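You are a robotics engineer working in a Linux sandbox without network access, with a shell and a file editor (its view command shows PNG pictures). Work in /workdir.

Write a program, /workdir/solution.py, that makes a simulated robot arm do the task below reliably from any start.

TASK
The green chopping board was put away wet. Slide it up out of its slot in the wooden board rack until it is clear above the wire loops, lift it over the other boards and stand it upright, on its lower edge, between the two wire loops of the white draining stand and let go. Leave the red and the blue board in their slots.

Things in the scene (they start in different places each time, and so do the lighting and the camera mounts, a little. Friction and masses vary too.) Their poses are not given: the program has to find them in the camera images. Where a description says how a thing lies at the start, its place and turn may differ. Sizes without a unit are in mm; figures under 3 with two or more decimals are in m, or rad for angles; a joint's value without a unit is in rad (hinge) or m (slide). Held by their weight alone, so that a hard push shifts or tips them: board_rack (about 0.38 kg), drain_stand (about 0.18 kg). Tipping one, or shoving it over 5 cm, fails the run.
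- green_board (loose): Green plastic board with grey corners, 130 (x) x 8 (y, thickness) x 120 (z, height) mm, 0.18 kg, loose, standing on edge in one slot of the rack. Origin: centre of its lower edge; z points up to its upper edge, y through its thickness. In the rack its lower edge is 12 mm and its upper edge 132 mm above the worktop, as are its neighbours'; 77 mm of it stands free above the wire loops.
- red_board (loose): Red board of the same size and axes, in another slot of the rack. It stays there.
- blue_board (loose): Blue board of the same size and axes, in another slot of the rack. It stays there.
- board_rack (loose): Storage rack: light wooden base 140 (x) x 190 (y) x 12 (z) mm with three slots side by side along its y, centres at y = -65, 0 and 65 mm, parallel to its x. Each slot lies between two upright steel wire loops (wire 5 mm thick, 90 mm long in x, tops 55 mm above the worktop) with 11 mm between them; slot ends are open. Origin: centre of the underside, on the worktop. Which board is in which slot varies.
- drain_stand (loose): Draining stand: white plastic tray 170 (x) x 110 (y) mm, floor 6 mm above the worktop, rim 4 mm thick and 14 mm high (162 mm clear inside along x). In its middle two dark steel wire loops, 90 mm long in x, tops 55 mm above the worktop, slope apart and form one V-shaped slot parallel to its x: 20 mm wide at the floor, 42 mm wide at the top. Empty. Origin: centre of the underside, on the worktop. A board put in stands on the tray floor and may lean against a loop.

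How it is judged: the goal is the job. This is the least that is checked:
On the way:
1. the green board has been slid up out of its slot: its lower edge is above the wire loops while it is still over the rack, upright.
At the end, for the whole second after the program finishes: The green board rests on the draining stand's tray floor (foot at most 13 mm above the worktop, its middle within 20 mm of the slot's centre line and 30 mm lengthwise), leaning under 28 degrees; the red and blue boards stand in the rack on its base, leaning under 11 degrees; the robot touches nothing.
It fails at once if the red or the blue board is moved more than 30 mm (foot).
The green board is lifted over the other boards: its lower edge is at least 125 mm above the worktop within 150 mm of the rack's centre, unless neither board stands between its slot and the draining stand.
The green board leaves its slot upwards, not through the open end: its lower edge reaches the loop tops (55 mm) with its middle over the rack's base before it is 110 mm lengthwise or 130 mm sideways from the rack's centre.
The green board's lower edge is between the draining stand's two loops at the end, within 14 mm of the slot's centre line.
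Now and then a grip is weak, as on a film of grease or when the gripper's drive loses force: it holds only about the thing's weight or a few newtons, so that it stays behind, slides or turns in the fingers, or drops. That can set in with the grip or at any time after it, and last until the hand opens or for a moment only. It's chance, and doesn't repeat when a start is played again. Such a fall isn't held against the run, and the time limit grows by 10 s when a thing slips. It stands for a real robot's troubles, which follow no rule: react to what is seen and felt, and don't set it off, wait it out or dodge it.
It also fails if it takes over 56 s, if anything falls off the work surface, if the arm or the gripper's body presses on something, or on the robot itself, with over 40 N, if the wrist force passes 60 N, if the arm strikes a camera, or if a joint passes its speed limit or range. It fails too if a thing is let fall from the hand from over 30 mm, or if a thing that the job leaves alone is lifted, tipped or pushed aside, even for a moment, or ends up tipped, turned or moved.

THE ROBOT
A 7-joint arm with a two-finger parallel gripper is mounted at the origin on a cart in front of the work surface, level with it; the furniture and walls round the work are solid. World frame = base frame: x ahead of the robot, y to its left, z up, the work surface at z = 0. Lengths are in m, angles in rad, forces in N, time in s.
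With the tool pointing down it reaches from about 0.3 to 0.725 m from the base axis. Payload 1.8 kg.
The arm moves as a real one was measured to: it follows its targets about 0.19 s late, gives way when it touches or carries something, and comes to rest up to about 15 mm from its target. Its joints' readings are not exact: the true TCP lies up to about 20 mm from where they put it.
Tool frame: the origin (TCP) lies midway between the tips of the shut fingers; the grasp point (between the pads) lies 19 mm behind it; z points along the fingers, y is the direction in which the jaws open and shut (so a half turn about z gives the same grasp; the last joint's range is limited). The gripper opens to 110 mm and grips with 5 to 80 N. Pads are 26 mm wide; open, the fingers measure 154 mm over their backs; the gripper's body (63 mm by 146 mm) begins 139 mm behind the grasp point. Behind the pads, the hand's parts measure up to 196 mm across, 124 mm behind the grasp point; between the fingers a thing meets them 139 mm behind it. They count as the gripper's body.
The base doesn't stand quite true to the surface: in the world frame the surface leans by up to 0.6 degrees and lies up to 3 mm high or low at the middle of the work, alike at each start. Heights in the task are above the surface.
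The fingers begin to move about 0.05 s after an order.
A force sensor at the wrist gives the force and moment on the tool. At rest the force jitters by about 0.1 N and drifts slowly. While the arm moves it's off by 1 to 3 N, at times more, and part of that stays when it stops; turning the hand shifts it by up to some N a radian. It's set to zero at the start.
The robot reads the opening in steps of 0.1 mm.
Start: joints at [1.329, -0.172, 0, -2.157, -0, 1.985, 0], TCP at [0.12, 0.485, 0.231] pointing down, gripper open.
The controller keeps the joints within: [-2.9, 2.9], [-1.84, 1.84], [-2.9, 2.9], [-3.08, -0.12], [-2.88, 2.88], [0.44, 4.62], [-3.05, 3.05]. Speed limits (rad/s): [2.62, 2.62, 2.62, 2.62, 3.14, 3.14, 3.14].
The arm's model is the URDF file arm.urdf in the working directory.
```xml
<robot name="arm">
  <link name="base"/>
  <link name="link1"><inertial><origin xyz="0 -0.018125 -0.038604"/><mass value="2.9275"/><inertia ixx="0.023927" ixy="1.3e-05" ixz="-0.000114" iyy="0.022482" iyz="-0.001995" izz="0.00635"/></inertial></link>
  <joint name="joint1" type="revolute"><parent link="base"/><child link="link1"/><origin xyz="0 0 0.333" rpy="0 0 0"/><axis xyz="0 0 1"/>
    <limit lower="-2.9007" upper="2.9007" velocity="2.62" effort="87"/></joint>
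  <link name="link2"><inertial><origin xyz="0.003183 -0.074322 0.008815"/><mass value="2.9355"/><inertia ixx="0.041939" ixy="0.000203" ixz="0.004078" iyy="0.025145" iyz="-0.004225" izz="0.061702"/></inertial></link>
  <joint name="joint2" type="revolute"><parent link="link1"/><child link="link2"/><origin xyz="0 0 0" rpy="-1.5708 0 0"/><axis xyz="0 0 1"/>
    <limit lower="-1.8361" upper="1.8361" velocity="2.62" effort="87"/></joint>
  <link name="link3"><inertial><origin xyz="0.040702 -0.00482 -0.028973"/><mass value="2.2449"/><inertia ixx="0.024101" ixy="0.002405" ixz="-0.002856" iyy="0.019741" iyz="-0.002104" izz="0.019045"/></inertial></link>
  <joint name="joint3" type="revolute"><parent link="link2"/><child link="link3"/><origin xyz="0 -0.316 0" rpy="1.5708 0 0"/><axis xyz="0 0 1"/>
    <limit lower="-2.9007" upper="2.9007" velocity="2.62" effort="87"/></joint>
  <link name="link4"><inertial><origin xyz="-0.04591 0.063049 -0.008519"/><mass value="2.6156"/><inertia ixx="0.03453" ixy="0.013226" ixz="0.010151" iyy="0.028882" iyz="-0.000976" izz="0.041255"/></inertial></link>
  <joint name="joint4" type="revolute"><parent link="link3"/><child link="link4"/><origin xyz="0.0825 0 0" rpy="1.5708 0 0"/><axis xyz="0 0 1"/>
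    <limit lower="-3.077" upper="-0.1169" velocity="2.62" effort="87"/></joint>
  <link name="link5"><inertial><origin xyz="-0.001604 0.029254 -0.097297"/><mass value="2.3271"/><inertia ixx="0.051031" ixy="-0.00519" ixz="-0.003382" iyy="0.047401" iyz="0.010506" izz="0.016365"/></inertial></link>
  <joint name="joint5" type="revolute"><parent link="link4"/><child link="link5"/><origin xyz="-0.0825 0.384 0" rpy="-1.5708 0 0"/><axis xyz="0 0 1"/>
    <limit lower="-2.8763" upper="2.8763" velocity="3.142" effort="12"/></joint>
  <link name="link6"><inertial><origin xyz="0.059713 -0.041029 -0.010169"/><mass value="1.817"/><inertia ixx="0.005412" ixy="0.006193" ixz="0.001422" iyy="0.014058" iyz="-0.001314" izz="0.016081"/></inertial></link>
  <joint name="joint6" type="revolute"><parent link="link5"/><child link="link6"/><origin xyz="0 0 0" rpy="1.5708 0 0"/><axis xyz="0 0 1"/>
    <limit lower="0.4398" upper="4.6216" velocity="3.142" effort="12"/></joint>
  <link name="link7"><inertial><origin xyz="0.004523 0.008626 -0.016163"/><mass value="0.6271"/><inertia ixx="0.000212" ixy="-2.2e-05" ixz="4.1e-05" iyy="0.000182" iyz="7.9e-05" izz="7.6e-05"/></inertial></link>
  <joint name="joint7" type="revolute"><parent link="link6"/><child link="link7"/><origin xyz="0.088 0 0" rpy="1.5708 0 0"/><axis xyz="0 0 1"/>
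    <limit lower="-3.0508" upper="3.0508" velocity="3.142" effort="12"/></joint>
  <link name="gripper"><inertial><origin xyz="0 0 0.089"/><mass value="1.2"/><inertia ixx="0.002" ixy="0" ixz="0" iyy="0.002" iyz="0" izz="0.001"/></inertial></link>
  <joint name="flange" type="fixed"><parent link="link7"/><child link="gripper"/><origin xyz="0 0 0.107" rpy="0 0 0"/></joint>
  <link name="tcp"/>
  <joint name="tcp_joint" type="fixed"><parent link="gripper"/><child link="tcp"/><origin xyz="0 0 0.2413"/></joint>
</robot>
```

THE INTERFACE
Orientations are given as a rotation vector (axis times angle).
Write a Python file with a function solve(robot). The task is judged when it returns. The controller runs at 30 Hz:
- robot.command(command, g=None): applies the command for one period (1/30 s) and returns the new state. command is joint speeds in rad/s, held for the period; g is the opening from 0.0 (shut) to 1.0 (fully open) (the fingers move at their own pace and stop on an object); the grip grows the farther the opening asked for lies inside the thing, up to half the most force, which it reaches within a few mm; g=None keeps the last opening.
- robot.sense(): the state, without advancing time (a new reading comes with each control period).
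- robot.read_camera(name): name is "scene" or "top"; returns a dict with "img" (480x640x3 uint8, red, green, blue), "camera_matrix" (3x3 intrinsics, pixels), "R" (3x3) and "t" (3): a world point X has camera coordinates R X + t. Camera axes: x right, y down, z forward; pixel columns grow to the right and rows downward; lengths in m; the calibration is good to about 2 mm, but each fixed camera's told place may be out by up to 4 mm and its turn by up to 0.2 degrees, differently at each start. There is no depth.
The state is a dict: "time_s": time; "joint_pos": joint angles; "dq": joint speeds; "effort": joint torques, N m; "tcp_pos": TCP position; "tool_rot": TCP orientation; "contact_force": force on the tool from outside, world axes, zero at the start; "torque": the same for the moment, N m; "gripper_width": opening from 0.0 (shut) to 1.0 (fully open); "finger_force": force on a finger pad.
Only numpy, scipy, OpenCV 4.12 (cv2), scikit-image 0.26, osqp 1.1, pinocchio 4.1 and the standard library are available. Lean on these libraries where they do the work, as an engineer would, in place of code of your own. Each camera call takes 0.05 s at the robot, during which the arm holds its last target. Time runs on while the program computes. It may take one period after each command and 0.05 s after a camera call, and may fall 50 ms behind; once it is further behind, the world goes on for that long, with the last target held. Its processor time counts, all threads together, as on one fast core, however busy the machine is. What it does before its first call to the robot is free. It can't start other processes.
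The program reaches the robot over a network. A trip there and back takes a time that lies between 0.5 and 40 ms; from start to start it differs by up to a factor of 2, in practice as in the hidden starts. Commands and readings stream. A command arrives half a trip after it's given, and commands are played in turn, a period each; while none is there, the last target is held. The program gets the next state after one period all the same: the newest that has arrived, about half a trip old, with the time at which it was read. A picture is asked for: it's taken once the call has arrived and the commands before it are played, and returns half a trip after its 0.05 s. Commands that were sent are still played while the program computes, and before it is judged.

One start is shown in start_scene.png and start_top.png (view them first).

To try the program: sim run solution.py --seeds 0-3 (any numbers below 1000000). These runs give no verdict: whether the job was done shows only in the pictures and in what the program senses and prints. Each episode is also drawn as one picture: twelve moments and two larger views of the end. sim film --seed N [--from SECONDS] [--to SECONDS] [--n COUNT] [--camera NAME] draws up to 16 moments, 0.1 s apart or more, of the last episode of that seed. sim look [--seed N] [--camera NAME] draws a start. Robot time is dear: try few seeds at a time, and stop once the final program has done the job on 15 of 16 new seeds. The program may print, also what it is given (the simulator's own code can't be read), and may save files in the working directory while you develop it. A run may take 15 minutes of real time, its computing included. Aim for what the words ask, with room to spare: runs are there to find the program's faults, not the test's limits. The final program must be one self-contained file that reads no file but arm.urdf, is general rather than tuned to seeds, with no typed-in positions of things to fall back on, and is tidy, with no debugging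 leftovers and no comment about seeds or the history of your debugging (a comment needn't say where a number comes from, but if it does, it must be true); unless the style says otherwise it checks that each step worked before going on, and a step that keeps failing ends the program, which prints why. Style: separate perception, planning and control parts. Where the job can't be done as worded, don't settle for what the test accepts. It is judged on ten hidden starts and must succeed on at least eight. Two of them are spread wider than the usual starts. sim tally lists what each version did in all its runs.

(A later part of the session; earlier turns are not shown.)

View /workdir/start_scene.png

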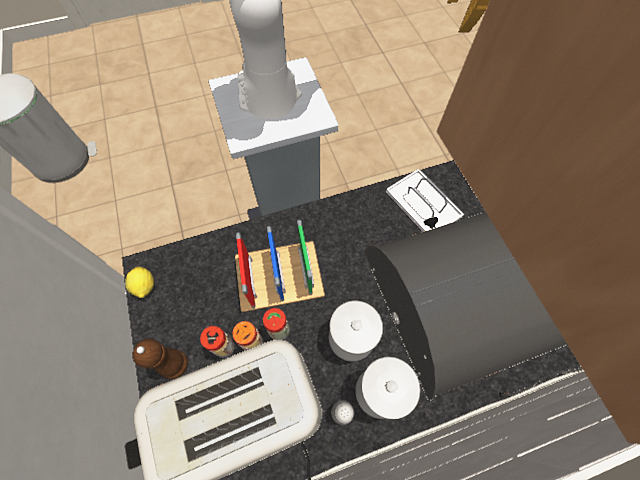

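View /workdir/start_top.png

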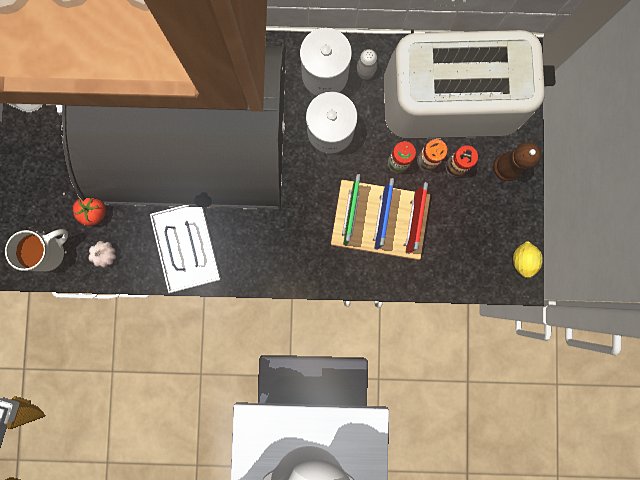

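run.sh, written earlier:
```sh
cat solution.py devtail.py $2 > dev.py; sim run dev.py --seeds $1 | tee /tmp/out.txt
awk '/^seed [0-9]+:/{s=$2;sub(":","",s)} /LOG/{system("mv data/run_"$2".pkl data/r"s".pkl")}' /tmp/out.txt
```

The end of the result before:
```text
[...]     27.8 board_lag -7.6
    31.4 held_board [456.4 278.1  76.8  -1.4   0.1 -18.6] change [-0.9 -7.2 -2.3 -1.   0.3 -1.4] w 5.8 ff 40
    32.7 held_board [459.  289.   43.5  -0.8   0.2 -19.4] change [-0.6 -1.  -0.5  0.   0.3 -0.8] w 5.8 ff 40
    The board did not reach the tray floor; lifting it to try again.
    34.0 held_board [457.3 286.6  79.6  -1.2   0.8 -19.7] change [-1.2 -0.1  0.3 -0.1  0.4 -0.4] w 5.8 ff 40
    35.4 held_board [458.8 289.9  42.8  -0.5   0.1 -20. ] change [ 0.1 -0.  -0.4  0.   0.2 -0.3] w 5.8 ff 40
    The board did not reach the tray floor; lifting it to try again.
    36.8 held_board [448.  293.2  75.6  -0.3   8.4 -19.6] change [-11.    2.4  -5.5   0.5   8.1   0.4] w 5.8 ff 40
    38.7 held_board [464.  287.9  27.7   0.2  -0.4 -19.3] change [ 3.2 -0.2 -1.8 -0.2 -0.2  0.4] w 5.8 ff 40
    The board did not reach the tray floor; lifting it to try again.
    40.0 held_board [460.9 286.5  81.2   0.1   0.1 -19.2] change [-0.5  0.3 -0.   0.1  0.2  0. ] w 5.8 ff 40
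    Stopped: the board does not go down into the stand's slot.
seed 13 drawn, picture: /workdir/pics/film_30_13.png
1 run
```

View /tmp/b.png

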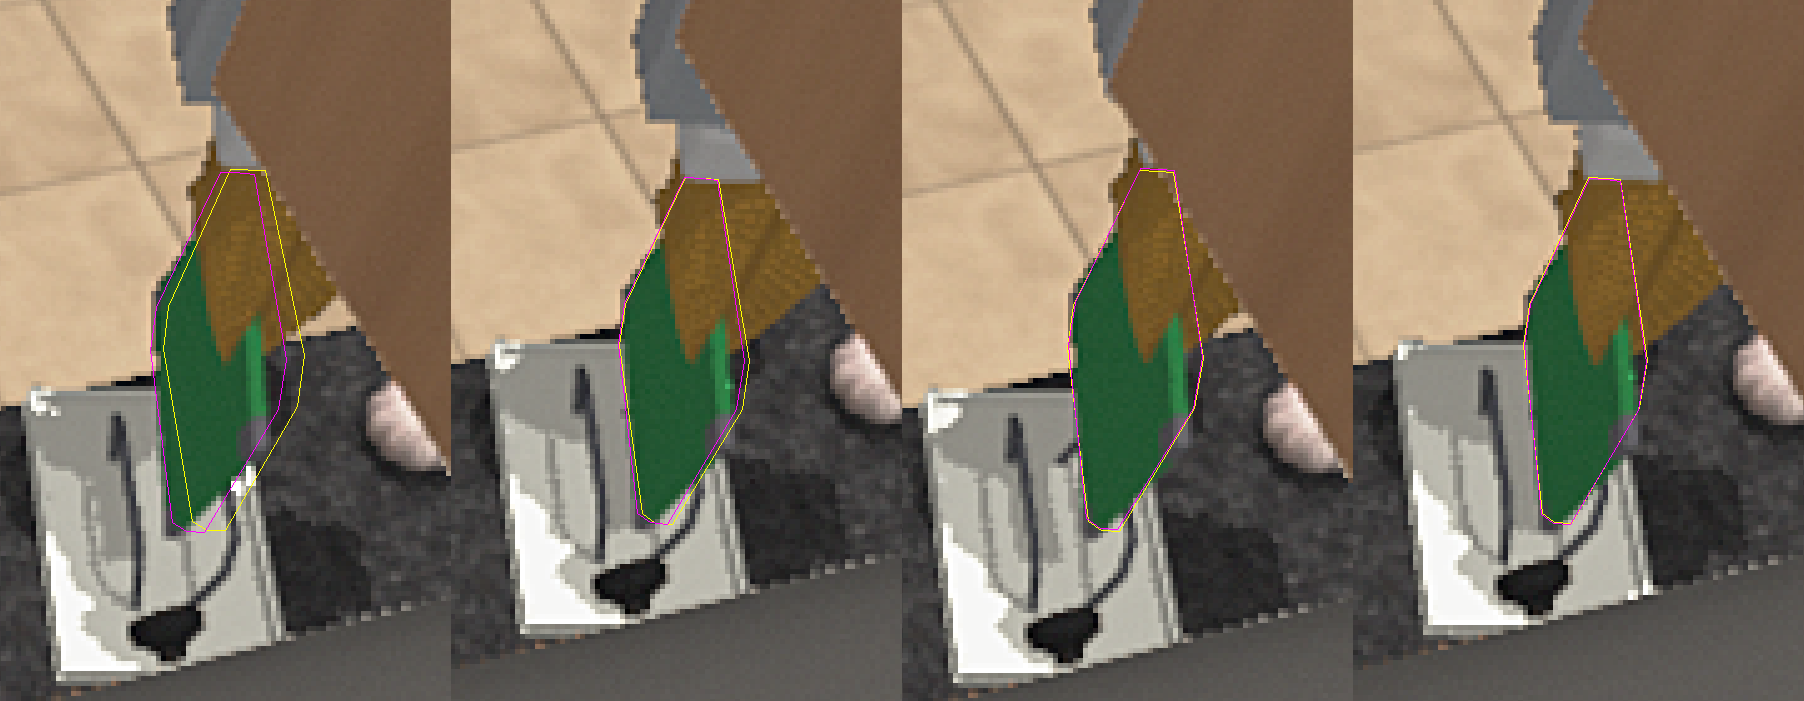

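```bash
cd /workdir; cp data/r13.pkl data/r9913.pkl; PYTHONPATH=/tmp python3 - <<'E'
from ed import *
cut('        def refined(guess, spread)','        if np.mean(np.abs(distances(slip))','''        def cost(change, spread, tolerance=1.5):
            # Things in front only take green away, so green that is missing counts for less.
            outside = distances(change)
            return np.sum(np.r_[softened(outside, np.where(outside > 0, 1.0, 0.6) * tolerance),
                                change / spread] ** 2)

        def refined(guess, spread):
            return guess + fit(lambda change, tolerance: softened(distances(guess + change), tolerance),
                               spread, (1.5, 0.8))

        firm = np.array([0.002, 0.002, 0.002, 0.015, 0.015, 0.015])
        loose = np.array([0.003, 0.002, 0.03, 0.015, 0.2, 0.015])
        guesses = [np.array([0, 0, -drop, 0, turn, 0]) for drop, turn
                   in product(np.arange(-0.03, 0.06, 0.01), np.linspace(-0.75, 0.75, 13))]
        slip = refined(min(guesses, key=lambda guess: cost(guess, loose, 3.0)), loose)
        no_slip = refined(np.zeros(6), firm)
        if cost(no_slip, firm) < cost(slip, loose) + 15:
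            slip = no_slip
''')
E
cat > /tmp/t6.py <<'E'
import sys;sys.path.insert(0,'/tmp')
from t1 import *
exec(open('solution.py').read().replace("        if cost(no_slip","        print(*[np.r_[z[:3]*1e3,np.degrees(z[3:])] for z in(no_slip,slip)],'cost %.1f vs %.1f'%(cost(no_slip,firm),cost(slip,loose)))\n        if cost(no_slip"))
for k in sys.argv[1:]:
  log,pics,ev=pickle.load(open(f'data/r{k}.pkl','rb'));P=Perception(R({n:c for n,c,s in pics[:2]}));P.survey();G=None
  for name,i,a,o in ev:
    if name!='held_board':continue
    h,e=map(pin.SE3,a);G=G or h.actInv(e)
    if h.translation[1]<0:continue
    P.robot.d={'scene':pics[i-1][1]};print(k,round(h.translation[2],3),end=' ');b=P.held_board(h,h*G);G=h.actInv(b)
    if k=='9913':print('    ',ps(b),transform(b,BOARD_FOOT)[:,2].min().round(4))
E
python3 /tmp/t6.py 2 11 30 20 21 23 24 25 9913
```

```text
2 0.141 [-0.   1.5  0.4  0.6 -0.1 -0.4] [ 0.3  0.9  1.9  0.5 -1.2 -0.5] cost 11.5 vs 11.2
11 0.141 [ 1.   0.9 -0.4  0.5 -0.  -0.4] [ 0.8  1.1 -0.9  0.5 -0.2 -0.4] cost 7.7 vs 7.4
30 0.141 [ 0.   1.2  0.2  0.7  0.  -0.4] [ 0.6  0.9  1.1  0.6  0.3 -0.4] cost 7.6 vs 7.6
20 0.142 [ 1.1  1.2 -0.8  0.8  0.  -0.4] [ 0.9  1.8 -2.1  0.8  0.1 -0.3] cost 17.9 vs 17.2
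20 0.069 [-0.3 -0.1 -0.5 -0.2  0.3 -0.1] [-0.3  0.5 -2.  -0.1  1.3  0.1] cost 13.8 vs 12.9
21 0.141 [ 1.2  1.1 -0.4  0.4  0.  -0.6] [ 1.4  1.3 -0.9  0.4  0.4 -0.5] cost 7.7 vs 7.3
21 0.072 [ 0.2 -0.  -0.2  0.1 -0.  -0.3] [ 0.   0.1 -0.6  0.1  0.  -0.3] cost 7.2 vs 7.1
23 0.142 [ 0.7  1.1 -0.3  0.4 -0.2 -0.7] [ 0.4  1.1 -0.6  0.4 -1.1 -0.8] cost 11.1 vs 10.6
23 0.069 [ 0.6 -0.2 -0.5 -0.2 -0.  -0. ] [ 0.3  0.2 -1.5 -0.2  0.1  0. ] cost 8.5 vs 8.3
24 0.141 [-0.5  1.5  0.7  0.6  0.  -0.2] [ 0.4  0.8  2.6  0.6 -0.2 -0.2] cost 7.3 vs 6.9
24 0.069 [ 0.  -0.5 -0.2  0.1 -0.1 -0.2] [-0.5 -0.3 -1.   0.1 -0.6 -0.3] cost 3.3 vs 3.1
25 0.141 [ 0.5  1.6  0.2  0.8  0.  -0.3] [ 1.   1.3  1.   0.7  0.6 -0.4] cost 15.5 vs 15.3
25 0.069 [ 0.2 -0.6 -0.4  0.2  0.2 -0.4] [ 0.5  0.1 -2.1  0.2  1.9 -0.2] cost 29.1 vs 28.3
9913 0.141 [-0.4 -5.8 -2.3 -1.   0.4 -1.3] [ -3.4  -1.6 -18.7   0.3  15.5  -0.8] cost 46.5 vs 23.9
     [435.2 291.   63.3  -0.2  15.3 -18.2] 0.0461
9913 0.108 [ 0.2 -0.3 -0.4  0.  -0.4 -0.3] [-1.3 -0.1 -1.5  0.  -2.  -0.4] cost 8.3 vs 7.0
     [439.3 302.3  29.8   0.3  14.8 -18.4] 0.0133
9913 0.144 [-1.   0.1  0.2  0.1 -0.  -0.1] [-1.3 -0.1  0.8  0.1 -0.5 -0.1] cost 6.3 vs 6.0
     [437.9 300.1  66.1  -0.   15.  -18.5] 0.0493
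9913 0.108 [ 0.6 -0.1 -0.4 -0.  -0.4 -0.1] [-0.7  0.2 -1.6 -0.1 -1.7 -0.1] cost 7.4 vs 6.2
     [440.6 303.1  28.8   0.7  13.7 -18.4] 0.0134
9913 0.146 [-0.  -0.  -0.1  0.  -0.   0. ] [-0.3  0.3 -1.2  0.   0.1  0.1] cost 6.2 vs 6.1
     [439.2 300.4  67.    0.4  13.9 -18.4] 0.0513
9913 0.101 [ 1.4 -0.2 -0.8 -0.3 -0.4  0.1] [-0.2 -0.  -2.  -0.4 -2.5  0. ] cost 6.9 vs 4.8
     [455.4 294.6  18.4   0.6   4.8 -18.4] 0.013
9913 0.155 [-0.7  0.2  0.2  0.1  0.2 -0.1] [-0.3  0.4 -0.1  0.2  1.1 -0.1] cost 6.8 vs 6.5
     [451.8 293.6  72.4   0.5   5.3 -18.5] 0.0663
```

```bash
cd /workdir; PYTHONPATH=/tmp python3 - <<'E'
from ed import *
rep("cost(slip, loose) + 15","cost(slip, loose) + 5")
rep("view.distances(nudged(pivot, change) * from_pivot)","view.distances(pivot * pin.exp6(change) * from_pivot)")
rep("return nudged(pivot, slip) * from_pivot","return pivot * pin.exp6(slip) * from_pivot")
rep("down.translation[2] < 0.008","down.translation[2] < 0.012")
E
python3 /tmp/t6.py 9913 | head -4
cat > inj3.py <<'E'
_pick=Job.pick;_pg=plan_grasp
def _p(self,board):
    global plan_grasp
    Job.pick=_pick
    a,g=_pg(board);piv=make_pose(GRASP_POINT);g2=shifted(g*piv*make_pose((0,0,0),pitch=.25 if board.translation[1]<-.12 else -.25)*piv.inverse(),UP*.028)
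    plan_grasp=lambda b:[shifted(g2,UP*.06),g2];_pick(self,board);plan_grasp=_pg;return g.actInv(board)
Job.pick=_p
E
for s in 13 17; do bash run.sh $s inj3.py | grep -v -e 'fingers.*\[' -e LOG; done; python3 /tmp/fin.py 13 17
```

View /tmp/a.png

```bash
cd /workdir; sed -n '85,150p;255,325p' solution.py; echo ......; sed -n '/- planning/,/- control/p;/- the job/,$p' solution.py
```

```text
9913 0.141 [-0.3 -5.8 -2.3 -1.   0.4 -1.3] [ -2.6  -0.7 -21.9   0.3  15.2  -0.8] cost 46.5 vs 22.0
     [434.  292.4  60.5  -0.2  15.  -18.2] 0.0437
9913 0.108 [ 0.3 -0.2 -0.3 -0.  -0.3 -0.3] [-1.2 -0.  -1.3 -0.  -1.8 -0.3] cost 7.7 vs 6.6
     [438.2 303.7  27.    0.3  14.4 -18.3] 0.0108
seed 13: ran (28.19 s, 0.42 s of it while the program computed)
  peaks (forces smoothed over 0.04 s; joint_speed as a share of its limit): {'wrist_N': 3.99, 'joint_speed': 0.44}
  printed:
    0.4 survey [ 530.9 -168.7   13.6   -0.5    0.1   -8.3] [467.  284.8   0.    0.1   0.1 -17.4]
    14.6 board_lag -5.7
    18.2 held_board [434.5 294.2  59.3   0.2  14.5 -18.5] change [-25.1   0.4 -19.8   0.4  14.4  -0.9] w 5.8 ff 40
    21.5 held_board [461.8 285.9  11.9   0.6  -0.3 -18.4] change [ 0.3 -1.9 -0.8 -0.2 -0.  -0.1] w 5.8 ff 40
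    26.9 look_again board in stand [-5.2  1.5  4.8  0.5 -0.9 -1.5] stand moved [-0.2 -0.1  0.3]
    Done: the green board stands in the draining stand.
seed 13 drawn, picture: /workdir/pics/film_31_13.png
1 run
seed 17: ran (27.74 s, 0.43 s of it while the program computed)
  peaks (forces smoothed over 0.04 s; joint_speed as a share of its limit): {'wrist_N': 4.22, 'joint_speed': 0.43}
  printed:
    0.4 survey [496.  -57.7  12.   -0.1  -0.   -4.5] [465.7 300.2  -0.5  -0.   -0.    3.8]
    14.3 board_lag 1.7
    17.8 held_board [485.5 306.3  52.8   0.8 -14.6   3.5] change [ 28.3   3.3 -26.9   0.6 -14.6  -0.2] w 5.6 ff 40
    21.6 held_board [450.  301.2   1.    0.6  -0.    3.6] change [-11.1   1.1  -2.4  -0.1   6.2  -0.1] w 5.6 ff 40
    26.4 look_again board in stand [-14.6  -1.3   6.4   0.6   0.2  -0.1] stand moved [ 0.  -0.2 -0.1]
    Done: the green board stands in the draining stand.
seed 17 drawn, picture: /workdir/pics/film_32_17.png
1 run
```

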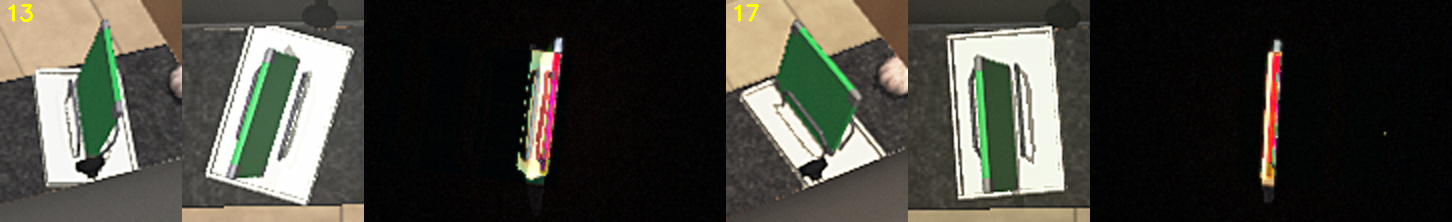

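```text
def finger_shapes(opening):
    """Corner points of the two wedge-shaped fingers in the tool frame."""
    return [np.array([[x * FINGER_WIDTH / 2, side * (opening / 2 + y), -behind]
                      for behind, thickness in FINGER_PROFILE
                      for x in (-1, 1) for y in (0.0, thickness)]) for side in (-1, 1)]


# ---------------------------------------------------------------------------------- perception

class Picture:
    """An image with the pose and intrinsics of the camera that took it."""

    def __init__(self, image, intrinsics, pose):
        self.image, self.intrinsics, self.pose = image, intrinsics, pose

    def corrected(self, change):
        return Picture(self.image, self.intrinsics, nudged(self.pose, change))

    def project(self, points):
        pixels = (points - self.pose.translation) @ self.pose.rotation @ self.intrinsics.T
        return pixels[..., :2] / pixels[..., 2:]

    def rays(self, pixels):
        pixels = np.atleast_2d(pixels)
        pixels = np.c_[pixels, np.ones(len(pixels))]
        return pixels @ np.linalg.inv(self.intrinsics).T @ self.pose.rotation.T

    def at_height(self, pixels, height):
        rays, eye = self.rays(pixels), self.pose.translation
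        return eye + rays * (height - eye[2]) / rays[:, 2:]

    def silhouette(self, *shapes):
        """Mask of convex shapes, each given by its corner points."""
        mask = np.zeros(self.image.shape[:2], np.uint8)
        for shape in shapes:
            hull = cv2.convexHull(np.round(self.project(shape) * 16).astype(np.int32))
            cv2.fillConvexPoly(mask, hull, 1, shift=4)
        return mask > 0

    def ochre(self):
        """Saturation where the hue is that of the fingers, and zero elsewhere."""
        hue, saturation, value = cv2.split(cv2.cvtColor(self.image, cv2.COLOR_RGB2HSV))
        return np.where((hue >= 11) & (hue <= 27) & (value > 30), saturation, 0.0)

    def green(self):
        red, green, blue = cv2.split(self.image.astype(np.float32))
        return green - np.maximum(red, blue) > np.maximum(10, 0.15 * green)

    def whiteness(self):
        red, green, blue = cv2.split(self.image.astype(np.float32))
        low = np.minimum(np.minimum(red, green), blue)
        high = np.maximum(np.maximum(red, green), blue)
        return low - 1.5 * (high - low)


def grown(mask, pixels):
    return cv2.dilate(mask.astype(np.uint8), np.ones((2 * pixels + 1,) * 2, np.uint8)) > 0


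def blobs(mask, least_area):
    """Outer contours of the mask's regions, with thin cracks closed."""
    closed = cv2.morphologyEx(mask.astype(np.uint8), cv2.MORPH_CLOSE, np.ones((3, 3), np.uint8))
    contours, _ = cv2.findContours(closed, cv2.RETR_EXTERNAL, cv2.CHAIN_APPROX_SIMPLE)
    return [contour for contour in contours if cv2.contourArea(contour) >= least_area]


    whiteness, best, least_error = top.whiteness(), None, 0.45
    for level in range(80, 230, 20):
        for contour in blobs(whiteness > level, 1500):
            points = top.at_height(contour[:, 0], TRAY_RIM)[:, :2].astype(np.float32)
            centre, (a, b), degrees = cv2.minAreaRect(points)
            error = (abs(max(a, b) / TRAY_LENGTH - 1) + abs(min(a, b) / TRAY_WIDTH - 1)
                     + 1 - cv2.contourArea(points) / (a * b))
            if error < least_error:
                least_error = error
                best = make_pose((*centre, 0.0), np.radians(degrees + 90 * (a < b)))
    if best is None:
        raise JobFailed("the draining stand is not to be seen")
    return make_pose(best.translation, yaw_of(best))


class StandView:
    """The tray's outline and its dark wires in one picture, near a rough pose."""

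    def __init__(self, picture, stand):
        self.picture = picture
        whiteness, rim = picture.whiteness(), transform(stand, TRAY_CORNERS)
        inside = picture.silhouette(rim)
        bright = np.percentile(whiteness[inside], 75)
        dark = np.median(whiteness[grown(inside, 12) & ~grown(inside, 6)])
        brightness = np.clip((whiteness - dark) / max(bright - dark, 1.0), 0, 1)
        self.points = outline(solid((brightness > 0.45) & grown(inside, 9), 50))
        self.brightness = cv2.GaussianBlur(brightness.astype(float), (0, 0), 1.2)

    def misfit(self, stand, camera_change, tolerance):
        picture = self.picture.corrected(camera_change)
        wires = picture.project(transform(stand, TRAY_WIRES))
        rim = outline_misfit(picture, self.points, transform(stand, TRAY_CORNERS), tolerance)
        return np.r_[0.7 * rim, 3 * ndimage.map_coordinates(self.brightness, wires.T[::-1], order=1)]


class Perception:
    """Finds the stand, the green board and the fingers."""

    CAMERAS = ("scene", "top")

    def __init__(self, robot):
        self.robot = robot
        self.camera_change = {name: np.zeros(6) for name in self.CAMERAS}
        self.other_green, self.other_ochre = {}, {}

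    def picture(self, name):
        shot = self.robot.read_camera(name)
        pose = pin.SE3(np.array(shot["R"], float), np.array(shot["t"], float)).inverse()
        picture = Picture(np.ascontiguousarray(shot["img"]), np.array(shot["camera_matrix"]), pose)
        return picture.corrected(self.camera_change[name])

    def survey(self):
        """Poses of the racked board and the stand; also makes the two cameras agree on them."""
        pictures = [self.picture(name) for name in self.CAMERAS]
        greens = [solid(picture.green(), 8) for picture in pictures]
        rough = spot_board(pictures, [largest_region(green) for green in greens])
        board = make_pose((*transform(rough, BOARD_CENTRE)[:2], RACK_FLOOR), yaw_of(rough))
        stand = spot_stand(pictures[1])
        views = []
        for name, picture, green in zip(self.CAMERAS, pictures, greens):
            mask = regions_within(green, grown(picture.silhouette(transform(board, BOARD_GREEN)), 4))
            mask |= largest_region(green)
            self.other_green[name] = grown(picture.green() & ~grown(mask, 3), 2)
            self.other_ochre[name] = picture.ochre()
            views.append((BoardView(picture, mask), StandView(picture, stand)))

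        def misfit(parameters, tolerance):
            board_change, stand_change, *camera_changes = parameters.reshape(4, 6)
            parts = []
            for (green, tray), change in zip(views, camera_changes):
                parts += [softened(green.distances(nudged(board, board_change), change), tolerance),
......
# ------------------------------------------------------------------------------------ planning

GRIP_DEPTH = 0.058           # of the fingertips below the board's upper edge
APPROACH_OPENING = 0.036     # leaves about equal room to the green board and to its neighbours
RELEASE_OPENING = 0.070
TRAVEL_HEIGHT = 0.190        # of the empty fingertips, and of the carried board's lower edge
TRIAL_LIFT = 0.028           # leaves the board between the wires of its slot
WRIST_LIMIT_X = 0.52         # keeps the wrist away from the wall cabinet
SET_BACK = 0.007             # along the slot towards the robot, away from the bread bin
VIEW_TILT = 0.45             # brings the fingers out from under the wrist for the top camera
VIEW_BEARINGS = (-0.35, 0.2)  # between these, neither the cabinet nor the wrist hides the fingers


def hand_pose(position, yaw, tilt=0.0):
    """Hand pointing down, its jaws across the heading and its wrist leaning back by the tilt."""
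    return make_pose(position, yaw, -tilt, np.pi)


def at_level(pose, height):
    return shifted(pose, UP * (height - pose.translation[2]))


def plan_showing(thing):
    """Hand pose near a thing in which both cameras see the fingers."""
    bearing = np.clip(np.arctan2(thing.translation[1], thing.translation[0]), *VIEW_BEARINGS)
    position = 0.52 * np.array([np.cos(bearing), np.sin(bearing), 0.0]) + UP * TRAVEL_HEIGHT
    return hand_pose(position, bearing, VIEW_TILT)


def straightened(board):
    """The board as the closing fingers will set it: upright, unless it leans on something."""
    if lean_of(board) > np.radians(7):
        return board
    x, y, height = transform(board, BOARD_CENTRE) - BOARD_CENTRE
    return make_pose((x, y, height if height > 2 * RACK_FLOOR else RACK_FLOOR), yaw_of(board))


def plan_grasp(board):
    """Hand poses just above the middle of the board's upper edge, and round it."""
    tilt = np.clip((board.translation[0] - WRIST_LIMIT_X) / 0.3, 0.0, 0.25)
    yaw = 0.0 if board.rotation[0, 0] > 0 else np.pi
    return [board * hand_pose(UP * (BOARD_HEIGHT + z), yaw, tilt) for z in (0.03, -GRIP_DEPTH)]


def plan_set_down(stand, board_in_hand):
    """Hand pose that stands the held board on the tray floor, on the slot's centre line."""
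    yaw = yaw_of(stand)
    board_up = board_in_hand.rotation[:, 2]
    tilt = np.clip(np.arctan2(board_up[0], -board_up[2]), -0.15, 0.35)
    hand = hand_pose(np.zeros(3), yaw, tilt)
    board = hand * board_in_hand
    foot = np.r_[board.translation[:2], transform(board, BOARD_FOOT)[:, 2].min()]
    return shifted(hand, transform(stand, np.array([-SET_BACK, 0.0, TRAY_FLOOR])) - foot)


def over_slot(set_down):
    return shifted(set_down, UP * (LOOP_TOP - TRAY_FLOOR + 0.025))


def plan_carry(hand, board_in_hand, goal):
    """Legs (pose, start time, duration): straight up, towards the robot, across, and down."""
    top = shifted(hand, UP * (TRAVEL_HEIGHT - (hand * board_in_hand).translation[2]))
    across = at_level(goal, top.translation[2])
    way = across.translation - top.translation
    duration = 0.9 + 1.6 * np.linalg.norm(way)
    return [(top, 0.0, 1.1), (shifted(top, way * (1, 0, 0)), 0.95, 0.7 * duration),
            (across, 0.95, duration), (goal, 0.7 + duration, 0.9)]


def plan_lowering(hand, set_down):
    """Legs that line up with the slot, go down into it, and creep on in search of the floor."""
    lined_up = at_level(set_down, hand.translation[2])
    delay = 0.3 + 3.0 * np.linalg.norm(pin.log3(hand.actInv(set_down).rotation))
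    return [(lined_up, 0.0, delay + 0.2), (shifted(set_down, UP * 0.012), delay, 1.0),
            (shifted(set_down, UP * -0.012), delay + 0.7, 2.4)]


def stands_in_slot(board, stand):
    along, across, height = stand.actInv(board.translation)
    return (abs(along) < 0.02 and abs(across) < 0.011 and abs(height - TRAY_FLOOR) < 0.010
            and lean_of(board) < np.radians(28))


def can_be_grasped(board):
    """Whether the board stands on an edge within reach; lying flat it is wider than the jaws."""
    return lean_of(board) < np.radians(35) and 0.35 < np.hypot(*board.translation[:2]) < 0.72


# ------------------------------------------------------------------------------------- control
# ------------------------------------------------------------------------------------- the job

class Job:
    ATTEMPTS = 3
    LEAST_GRIP = 20.0    # N, half of what shut fingers should give
    LEAST_WEIGHT = 0.7   # N, well under the board's weight

    def __init__(self, robot):
        self.kinematics = Kinematics()
        self.arm = Arm(robot, self.kinematics)
        self.perception = Perception(robot)
        self.home = self.arm.pose

    def run(self):
        board, stand = self.perception.survey()
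        self.calibrate(board, stand)
        for _ in range(self.ATTEMPTS):
            try:
                board_in_hand = self.pick(straightened(board))
                board_in_hand = self.carry(board_in_hand, stand)
                self.set_down(board_in_hand, stand)
                self.release()
            except StepFailed as failure:
                print(f"Step failed: {failure}.")
            self.withdraw()
            board, stand = self.perception.look_again(stand)
            if stands_in_slot(board, stand):
                return
            if not can_be_grasped(board):
                raise JobFailed("the green board has fallen and lies where the jaws cannot take it")
        raise JobFailed(f"the green board is not in the stand after {self.ATTEMPTS} attempts")

    def sight_fingers(self, cameras):
        """Correct the arm's model from new pictures; True if all of them showed the fingers."""
        seen = [self.perception.fingers(name, self.arm.pose, self.arm.opening) for name in cameras]
        for sighting in filter(None, seen):
            self.kinematics.add_sighting(self.arm.joints, *sighting)
        return all(seen)

    def calibrate(self, board, stand):
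        """Show the shut fingers to the cameras at both ends of the way the board will go."""
        self.arm.asked_opening = 0.0
        above_stand = hand_pose(stand.translation + UP * 0.13, yaw_of(stand))
        seen_by_both = False
        for pose, cameras in ((above_stand, ("scene",)), (plan_showing(stand), Perception.CAMERAS),
                              (plan_showing(board), Perception.CAMERAS)):
            self.travel(pose)
            seen_by_both |= self.sight_fingers(cameras) and len(cameras) == 2
        if not seen_by_both:
            raise JobFailed("the fingers are not to be seen in both cameras")

    def travel(self, pose):
        """Bring the empty hand to rest at the pose, passing above everything on the worktop."""
        above = at_level(pose, max(TRAVEL_HEIGHT, pose.translation[2]))
        way = self.arm.goal.actInv(above)
        duration = 0.7 + max(2.5 * np.linalg.norm(way.translation),
                             0.9 * np.linalg.norm(pin.log3(way.rotation)))
        self.arm.follow([(above, 0.0, duration), (pose, duration - 0.5, 0.8)], settle=0.4)
        self.arm.set_opening(self.arm.asked_opening, 0.0, settle=0.15)

    def hand_is_empty(self):
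        return self.arm.opening < BOARD_THICKNESS / 2

    def pick(self, board):
        """Grip the board and see that it comes along; returns its pose in the hand."""
        arm = self.arm
        above, grasp = plan_grasp(board)
        arm.asked_opening = APPROACH_OPENING
        self.travel(above)
        self.sight_fingers(("scene",))
        arm.move(above, 0.4)
        if arm.move(grasp, 1.5, until=arm.pushed_up(5.0)):
            raise StepFailed("the fingers met something on their way down")
        board_in_hand = grasp.actInv(board)
        for _ in range(self.ATTEMPTS):
            force_when_empty = arm.force
            arm.set_opening(0.0, 0.7, settle=0.25)
            if abs(arm.opening - BOARD_THICKNESS) > BOARD_THICKNESS / 2:
                arm.set_opening(APPROACH_OPENING, 0.4)
                raise StepFailed("the fingers did not close on the board")
            arm.move(shifted(grasp, UP * TRIAL_LIFT), 0.6, settle=0.25)
            if self.holds_firmly(board_in_hand, force_when_empty):
                return board_in_hand
            print("The grip is weak; putting the board back to grip it again.")
            arm.move(grasp, 0.9, settle=0.2, until=arm.pushed_up(7.0))
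            arm.set_opening(APPROACH_OPENING, 0.4, settle=0.2)
        raise StepFailed("the board does not rise with the hand")

    def holds_firmly(self, board_in_hand, force_when_empty):
        """Whether the fingers press, the wrist bears the board, and the board is seen to follow."""
        arm = self.arm
        return (arm.state["finger_force"] > self.LEAST_GRIP
                and force_when_empty[2] - arm.force[2] > self.LEAST_WEIGHT
                and self.perception.board_lag(arm.pose, arm.pose * board_in_hand) < 0.008)

    def carry(self, board_in_hand, stand):
        """Bring the board over the stand's slot; returns its pose in the hand there."""
        for _ in range(self.ATTEMPTS):
            goal = over_slot(plan_set_down(stand, board_in_hand))
            blocked = self.arm.pushed_up(6.0)
            stopped = self.arm.follow(plan_carry(self.arm.goal, board_in_hand, goal), settle=0.25,
                                      until=lambda: self.hand_is_empty() or blocked())
            board_in_hand = self.check_hold(board_in_hand)
            if not stopped:
                return board_in_hand
            print("The board met something on the way; lifting it to try again.")
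        raise JobFailed("the way to the stand is blocked")

    def check_hold(self, board_in_hand):
        """The board's pose in the hand as it is now."""
        if self.hand_is_empty():
            raise StepFailed("the board slipped out of the fingers")
        hand = self.arm.pose
        seen = self.perception.held_board(hand, hand * board_in_hand)
        return board_in_hand if seen is None else hand.actInv(seen)

    def set_down(self, board_in_hand, stand):
        """Lower the board into the slot until the tray bears it."""
        arm = self.arm
        for _ in range(self.ATTEMPTS):
            down = plan_set_down(stand, board_in_hand)
            touched = arm.pushed_up(3.0)
            stopped = arm.follow(plan_lowering(arm.goal, down),
                                 until=lambda: self.hand_is_empty() or touched())
            board_in_hand = self.check_hold(board_in_hand)
            felt_floor = stopped and arm.pose.translation[2] - down.translation[2] < 0.012
            if felt_floor or stands_in_slot(arm.pose * board_in_hand, stand):
                return
            print("The board did not reach the tray floor; lifting it to try again.")
            clear = over_slot(plan_set_down(stand, board_in_hand))
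            arm.move(at_level(arm.goal, clear.translation[2]))
            board_in_hand = self.check_hold(board_in_hand)
        raise JobFailed("the board does not go down into the stand's slot")

    def release(self):
        """Open slowly at first, so that the board is left standing still."""
        self.arm.set_opening(2 * BOARD_THICKNESS, 0.6)
        self.arm.set_opening(RELEASE_OPENING, 0.6, settle=0.1)

    def withdraw(self):
        """Raise the hand clear of the boards and take it out of the cameras' view of the work."""
        height = max(TRAVEL_HEIGHT, self.arm.goal.translation[2])
        self.arm.move(at_level(self.arm.goal, height), settle=0.0)
        self.arm.move(self.home, settle=0.2)


def solve(robot):
    try:
        Job(robot).run()
        print("Done: the green board stands in the draining stand.")
    except JobFailed as failure:
        print(f"Stopped: {failure}.")
```

```bash
cd /workdir; PYTHONPATH=/tmp python3 - <<'E'
from ed import *
rep("    foot = np.r_[board.translation[:2],","    # A board that is still turned lands on a corner and rights itself about its middle.\n    foot = np.r_[transform(board, BOARD_CENTRE)[:2],")
rep("VIEW_BEARINGS = (-0.35, 0.2)  # between these, neither the cabinet nor the wrist hides the fingers","VIEW_SECTOR = (-0.35, 0.2)   # bearings at which neither the cabinet nor the wrist hides the fingers")
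rep("*VIEW_BEARINGS","*VIEW_SECTOR")
rep("self.arm.set_opening(self.arm.asked_opening, 0.0, settle=0.15)","self.arm.rest(0.15)")
cut("        ramp = np.linspace","    def pushed_up",'''        for value in np.linspace(self.opening, opening, int(duration * RATE) + 1)[1:]:
            self.asked_opening = value
            self.send(np.zeros(7))
        self.rest(settle)

    def rest(self, duration):
        for _ in range(int(duration * RATE)):
            self.send(np.zeros(7))

''')
cut("        return -fit(lambda","    def held_board",'''
        def misfit(change, tolerance):
            return softened(view.distances(nudged(expected, change)), tolerance)

        return -fit(misfit, [0.0, 0.002, 0.03, 0.015, 0.0, 0.015])[2]

''')
rep("Show the shut fingers to the cameras at both ends of the way the board will go.","Show the shut fingers to the cameras at places along the way the board will go.")
E
for s in $(seq 31 70); do sim look --seed $s --camera top; done | awk '{print $2}' >> /tmp/l.txt
cat > /tmp/t9.py <<'E'
import sys;sys.path.insert(0,'/tmp')
from t1 import *
d,_=pickle.load(open('data/s3.pkl','rb'));p=Perception(R(d)).picture('top');T=[]
for f in open('/tmp/l.txt'):
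    p.image=cv2.imread(f.strip())[...,::-1].copy();s=spot_stand(p);g=largest_region(solid(p.green(),8));im=p.image.copy()
    cv2.polylines(im,[cv2.convexHull(np.round(p.project(transform(s,TRAY_CORNERS))).astype(np.int32))],True,(255,0,0),2);im[g]=(255,0,255);T.append(cv2.resize(im[140:310,90:550],None,fx=.5,fy=.5,interpolation=3))
cv2.imwrite('/tmp/a.png',np.vstack([np.hstack(T[i:i+8]) for i in range(0,64,8)])[...,::-1])
E
python3 /tmp/t9.py
```

View /tmp/a.png

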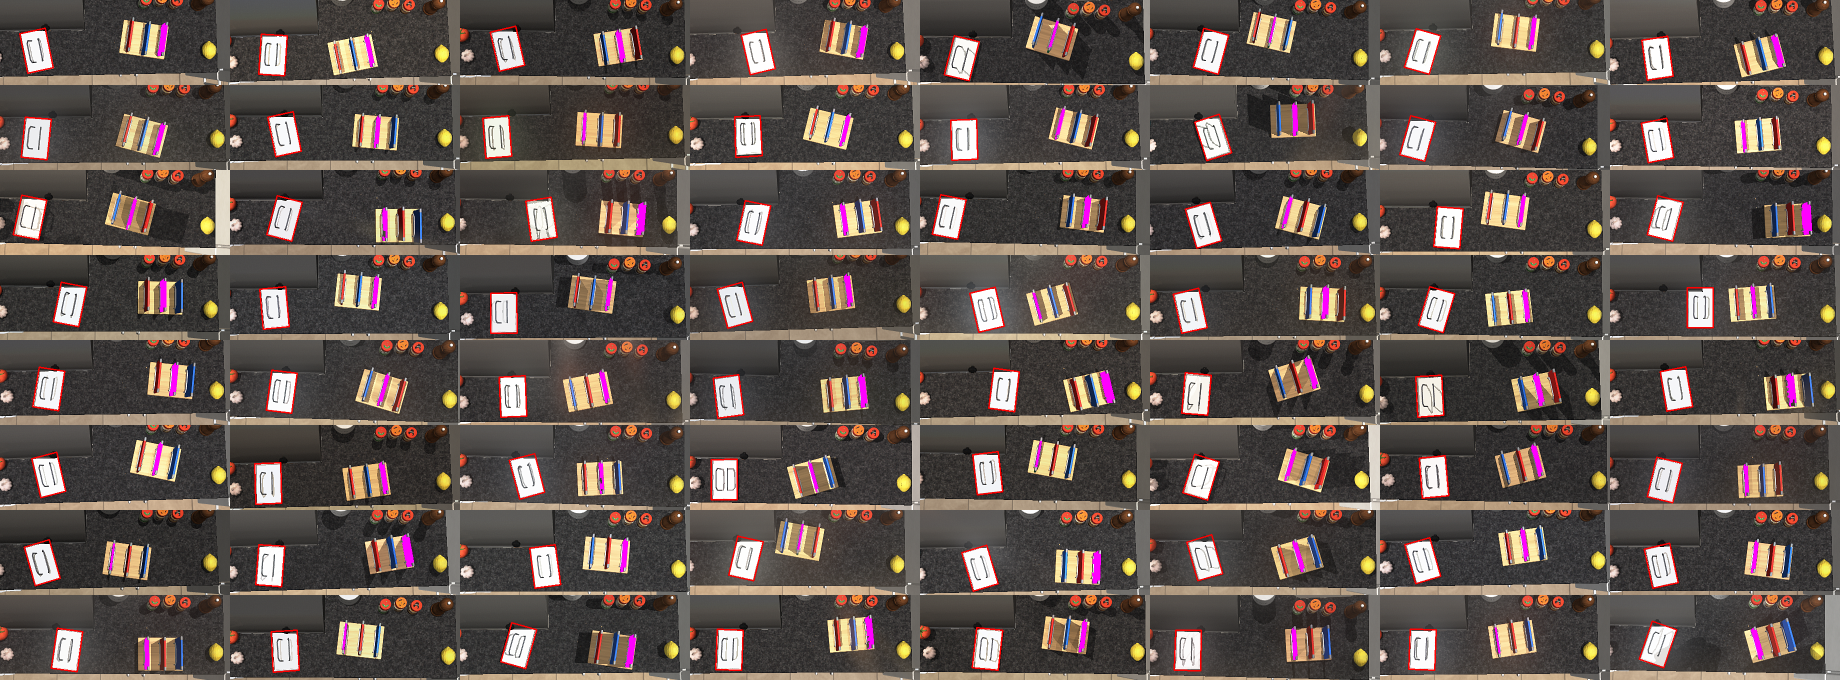

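```bash
cd /workdir; : > /tmp/final.txt; for s in 58 38 35 64; do sim run solution.py --seeds $s | tee -a /tmp/final.txt; done
```

```text
seed 58: ran (26.68 s, 0.33 s of it while the program computed)
  peaks (forces smoothed over 0.04 s; joint_speed as a share of its limit): {'wrist_N': 3.87, 'joint_speed': 0.35}
  printed:
    Done: the green board stands in the draining stand.
seed 58 drawn, picture: /workdir/pics/film_33_58.png
1 run
seed 38: ran (26.61 s, 0.42 s of it while the program computed)
  peaks (forces smoothed over 0.04 s; joint_speed as a share of its limit): {'wrist_N': 3.69, 'joint_speed': 0.44}
  printed:
    Done: the green board stands in the draining stand.
seed 38 drawn, picture: /workdir/pics/film_34_38.png
1 run
seed 35: ran (26.02 s, 0.41 s of it while the program computed)
  peaks (forces smoothed over 0.04 s; joint_speed as a share of its limit): {'wrist_N': 3.87, 'joint_speed': 0.4}
  printed:
    Done: the green board stands in the draining stand.
seed 35 drawn, picture: /workdir/pics/film_35_35.png
1 run
seed 64: ran (26.12 s, 0.4 s of it while the program computed)
  peaks (forces smoothed over 0.04 s; joint_speed as a share of its limit): {'wrist_N': 3.8, 'joint_speed': 0.36}
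  printed:
    Done: the green board stands in the draining stand.
seed 64 drawn, picture: /workdir/pics/film_36_64.png
1 run
```

```bash
cd /workdir; sim run solution.py --seeds 1000-1005 | tee -a /tmp/final.txt | grep -v -e drawn -e printed
```

```bash
cd /workdir; sim film --seed 38 --from 13.5 --to 18 --n 12 --camera scene | tee /tmp/f.txt; cp $(grep -o '/workdir/pics/[^ ]*png' /tmp/f.txt) /tmp/b.png
```

View /tmp/b.png

```text
seed 1000: ran (26.18 s, 0.38 s of it while the program computed)
  peaks (forces smoothed over 0.04 s; joint_speed as a share of its limit): {'wrist_N': 3.9, 'joint_speed': 0.42}
    Done: the green board stands in the draining stand.
seed 1001: ran (30.84 s, 0.38 s of it while the program computed)
  peaks (forces smoothed over 0.04 s; joint_speed as a share of its limit): {'wrist_N': 4.26, 'joint_speed': 0.46}
    The grip is weak; putting the board back to grip it again.
    Done: the green board stands in the draining stand.
seed 1002: ran (27.47 s, 0.39 s of it while the program computed)
  peaks (forces smoothed over 0.04 s; joint_speed as a share of its limit): {'wrist_N': 3.24, 'joint_speed': 0.37}
    Done: the green board stands in the draining stand.
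seed 1003: ran (27.25 s, 0.32 s of it while the program computed)
  peaks (forces smoothed over 0.04 s; joint_speed as a share of its limit): {'wrist_N': 3.78, 'joint_speed': 0.45}
    Done: the green board stands in the draining stand.
seed 1004: ran (26.88 s, 0.33 s of it while the program computed)
  peaks (forces smoothed over 0.04 s; joint_speed as a share of its limit): {'wrist_N': 3.85, 'joint_speed': 0.4}
    Done: the green board stands in the draining stand.
seed 1005: ran (25.87 s, 0.31 s of it while the program computed)
  peaks (forces smoothed over 0.04 s; joint_speed as a share of its limit): {'wrist_N': 3.91, 'joint_speed': 0.36}
    Done: the green board stands in the draining stand.
6 run
```

```text
picture: /workdir/pics/part_0_38.png
```

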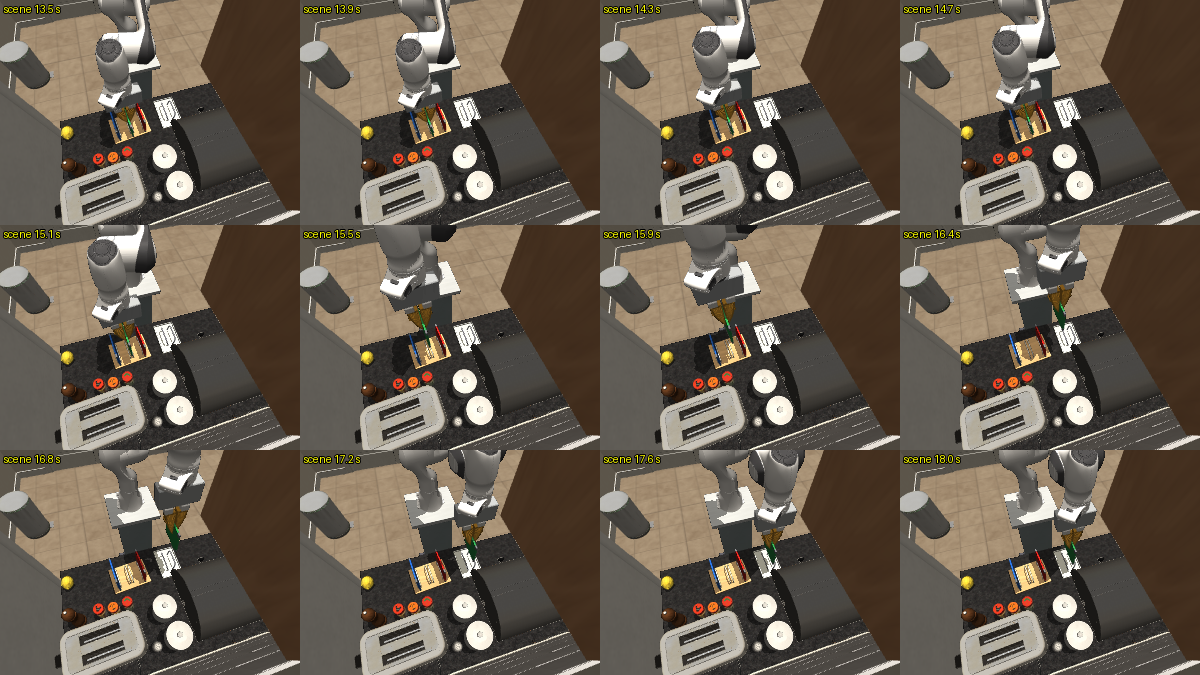

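```bash
cd /workdir; sim run solution.py --seeds 1006-1011 | tee -a /tmp/final.txt | grep -v -e drawn -e printed; python3 - <<'E'
import re,cv2,numpy as np
T=[]
for k,f in re.findall(r'seed (\d+) drawn, picture: (\S+)',open('/tmp/final.txt').read()):
    T.append(cv2.putText(cv2.imread(f)[760:990,50:530].copy(),k,(5,25),0,.8,(0,255,255),2))
cv2.imwrite('/tmp/a.png',np.vstack([np.hstack(T[i:i+4]) for i in range(0,16,4)]))
E
sim tally; grep -n -i -E 'seed|debug|pickle|open\(' solution.py; python3 - <<'E'
import re
s=open('/workdir/solution.py').read()
print([n for n in re.findall(r'def (\w+)',s)+re.findall(r'\b[A-Z_]{4,}\b',s) if len(re.findall(r'\b'+n+r'\b',s))<2], len(s.splitlines()))
E
```

View /tmp/a.png

```text
seed 1006: ran (26.83 s, 0.34 s of it while the program computed)
  peaks (forces smoothed over 0.04 s; joint_speed as a share of its limit): {'wrist_N': 3.82, 'joint_speed': 0.4}
    Done: the green board stands in the draining stand.
seed 1007: ran (27.05 s, 0.31 s of it while the program computed)
  peaks (forces smoothed over 0.04 s; joint_speed as a share of its limit): {'wrist_N': 3.75, 'joint_speed': 0.38}
    Done: the green board stands in the draining stand.
seed 1008: ran (27.94 s, 0.34 s of it while the program computed)
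  peaks (forces smoothed over 0.04 s; joint_speed as a share of its limit): {'wrist_N': 3.85, 'joint_speed': 0.54}
    Done: the green board stands in the draining stand.
seed 1009: ran (26.73 s, 0.36 s of it while the program computed)
  peaks (forces smoothed over 0.04 s; joint_speed as a share of its limit): {'wrist_N': 3.74, 'joint_speed': 0.37}
    Done: the green board stands in the draining stand.
seed 1010: ran (27.52 s, 0.3 s of it while the program computed)
  peaks (forces smoothed over 0.04 s; joint_speed as a share of its limit): {'wrist_N': 3.95, 'joint_speed': 0.46}
    Done: the green board stands in the draining stand.
seed 1011: ran (26.04 s, 0.42 s of it while the program computed)
  peaks (forces smoothed over 0.04 s; joint_speed as a share of its limit): {'wrist_N': 3.73, 'joint_speed': 0.38}
    Done: the green board stands in the draining stand.
6 run
version 1, cap.py: 6 runs, on seeds 0-5; peak wrist force 0 N, highest fall 0 mm, largest shift of a thing to be left alone 0 mm
version 2, exp1.py: 1 runs, on seeds 4; peak wrist force 1 N, highest fall 0 mm, largest shift of a thing to be left alone 0 mm
version 3, exp1.py: 1 runs, on seeds 4; peak wrist force 1 N, highest fall 0 mm, largest shift of a thing to be left alone 0 mm
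version 4, exp2.py: 3 runs, on seeds 4,7-8; peak wrist force 2 N, highest fall 0 mm, largest shift of a thing to be left alone 0 mm
version 5, cap.py: 7 runs, on seeds 11,13,17,20,23,25,30; peak wrist force 0 N, highest fall 0 mm, largest shift of a thing to be left alone 0 mm
version 6, dev.py: 1 runs, on seeds 2; peak wrist force 15 N, highest fall 0 mm, largest shift of a thing to be left alone 0 mm
version 7, dev.py: 3 runs, on seeds 2,11,30; peak wrist force 4 N, highest fall 0 mm, largest shift of a thing to be left alone 0 mm
version 8, dev.py: 6 runs, on seeds 20-25; peak wrist force 4 N, highest fall 0 mm, largest shift of a thing to be left alone 0 mm
version 9, dev.py: 1 runs, on seeds 22; peak wrist force 9 N, highest fall 609 mm, largest shift of a thing to be left alone 0 mm
version 10, dev.py: 1 runs, on seeds 13; peak wrist force 17 N, highest fall 4 mm, largest shift of a thing to be left alone 1 mm
version 11, dev.py: 2 runs, on seeds 13,17; peak wrist force 4 N, highest fall 0 mm, largest shift of a thing to be left alone 0 mm
version 12, solution.py as it stands: 16 runs, on seeds 35,38,58,64,1000-1011; peak wrist force 4 N, highest fall 0 mm, largest shift of a thing to be left alone 0 mm
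['MORPH_CLOSE', 'RETR_EXTERNAL', 'CHAIN_APPROX_SIMPLE', 'TM_SQDIFF', 'LOCAL_WORLD_ALIGNED'] 844
```

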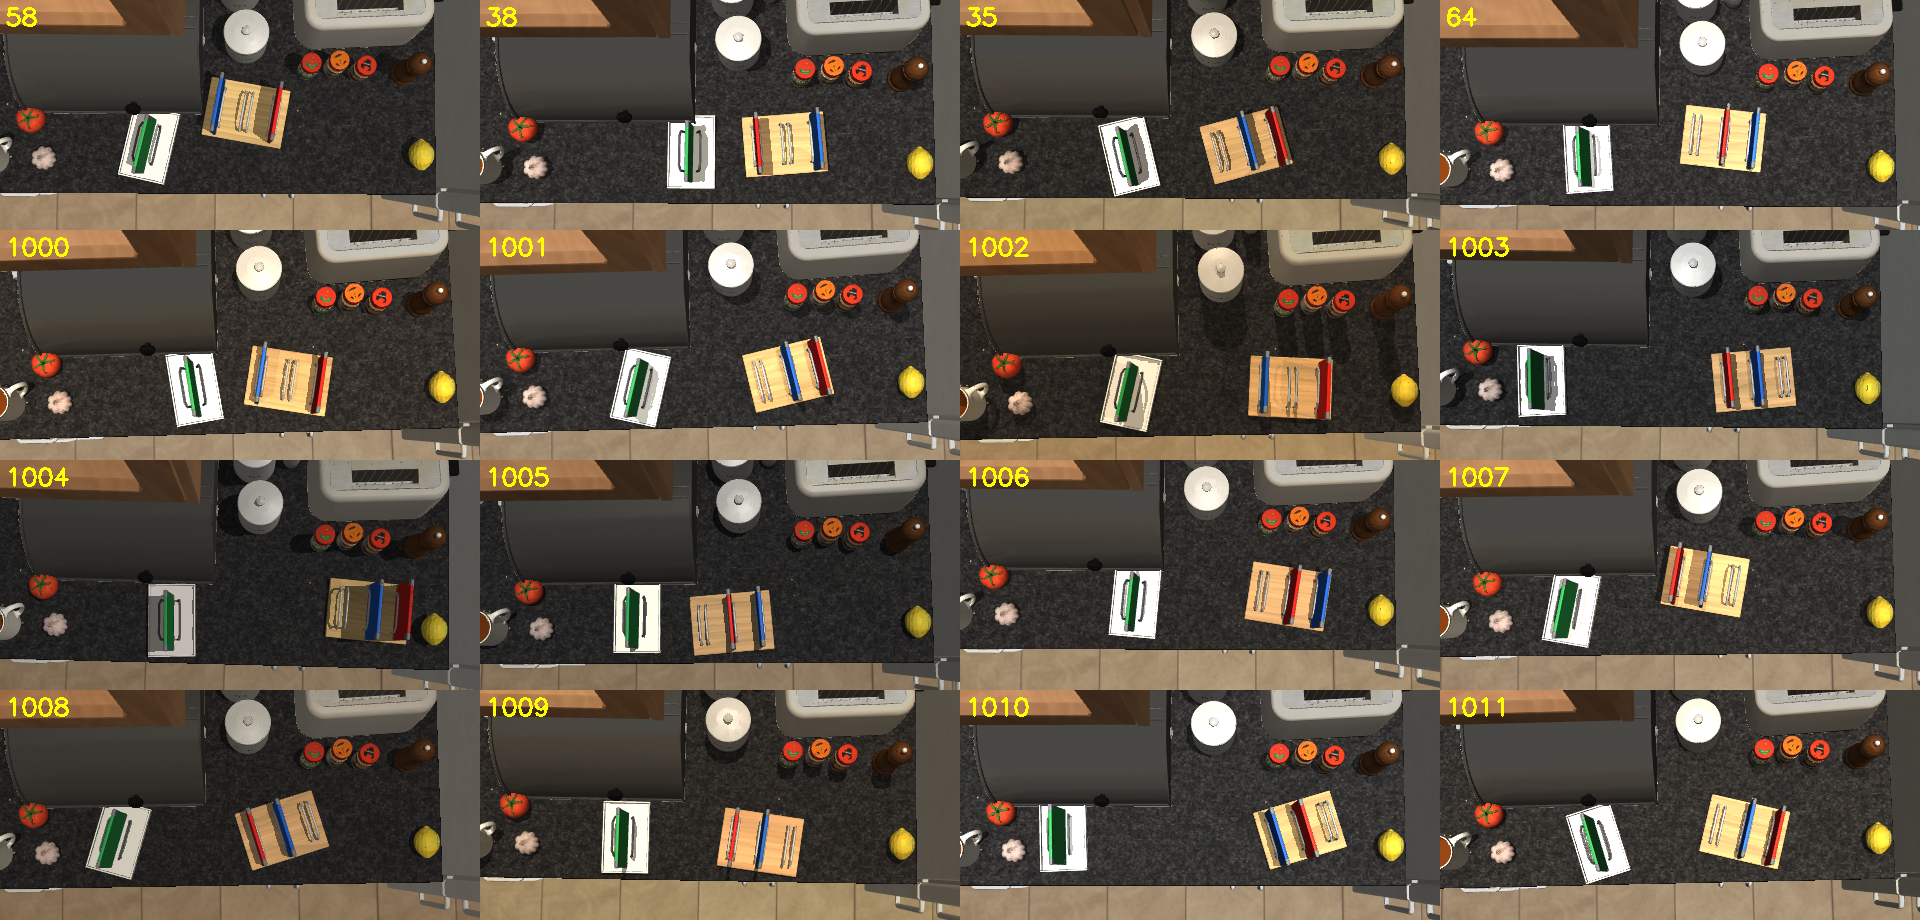

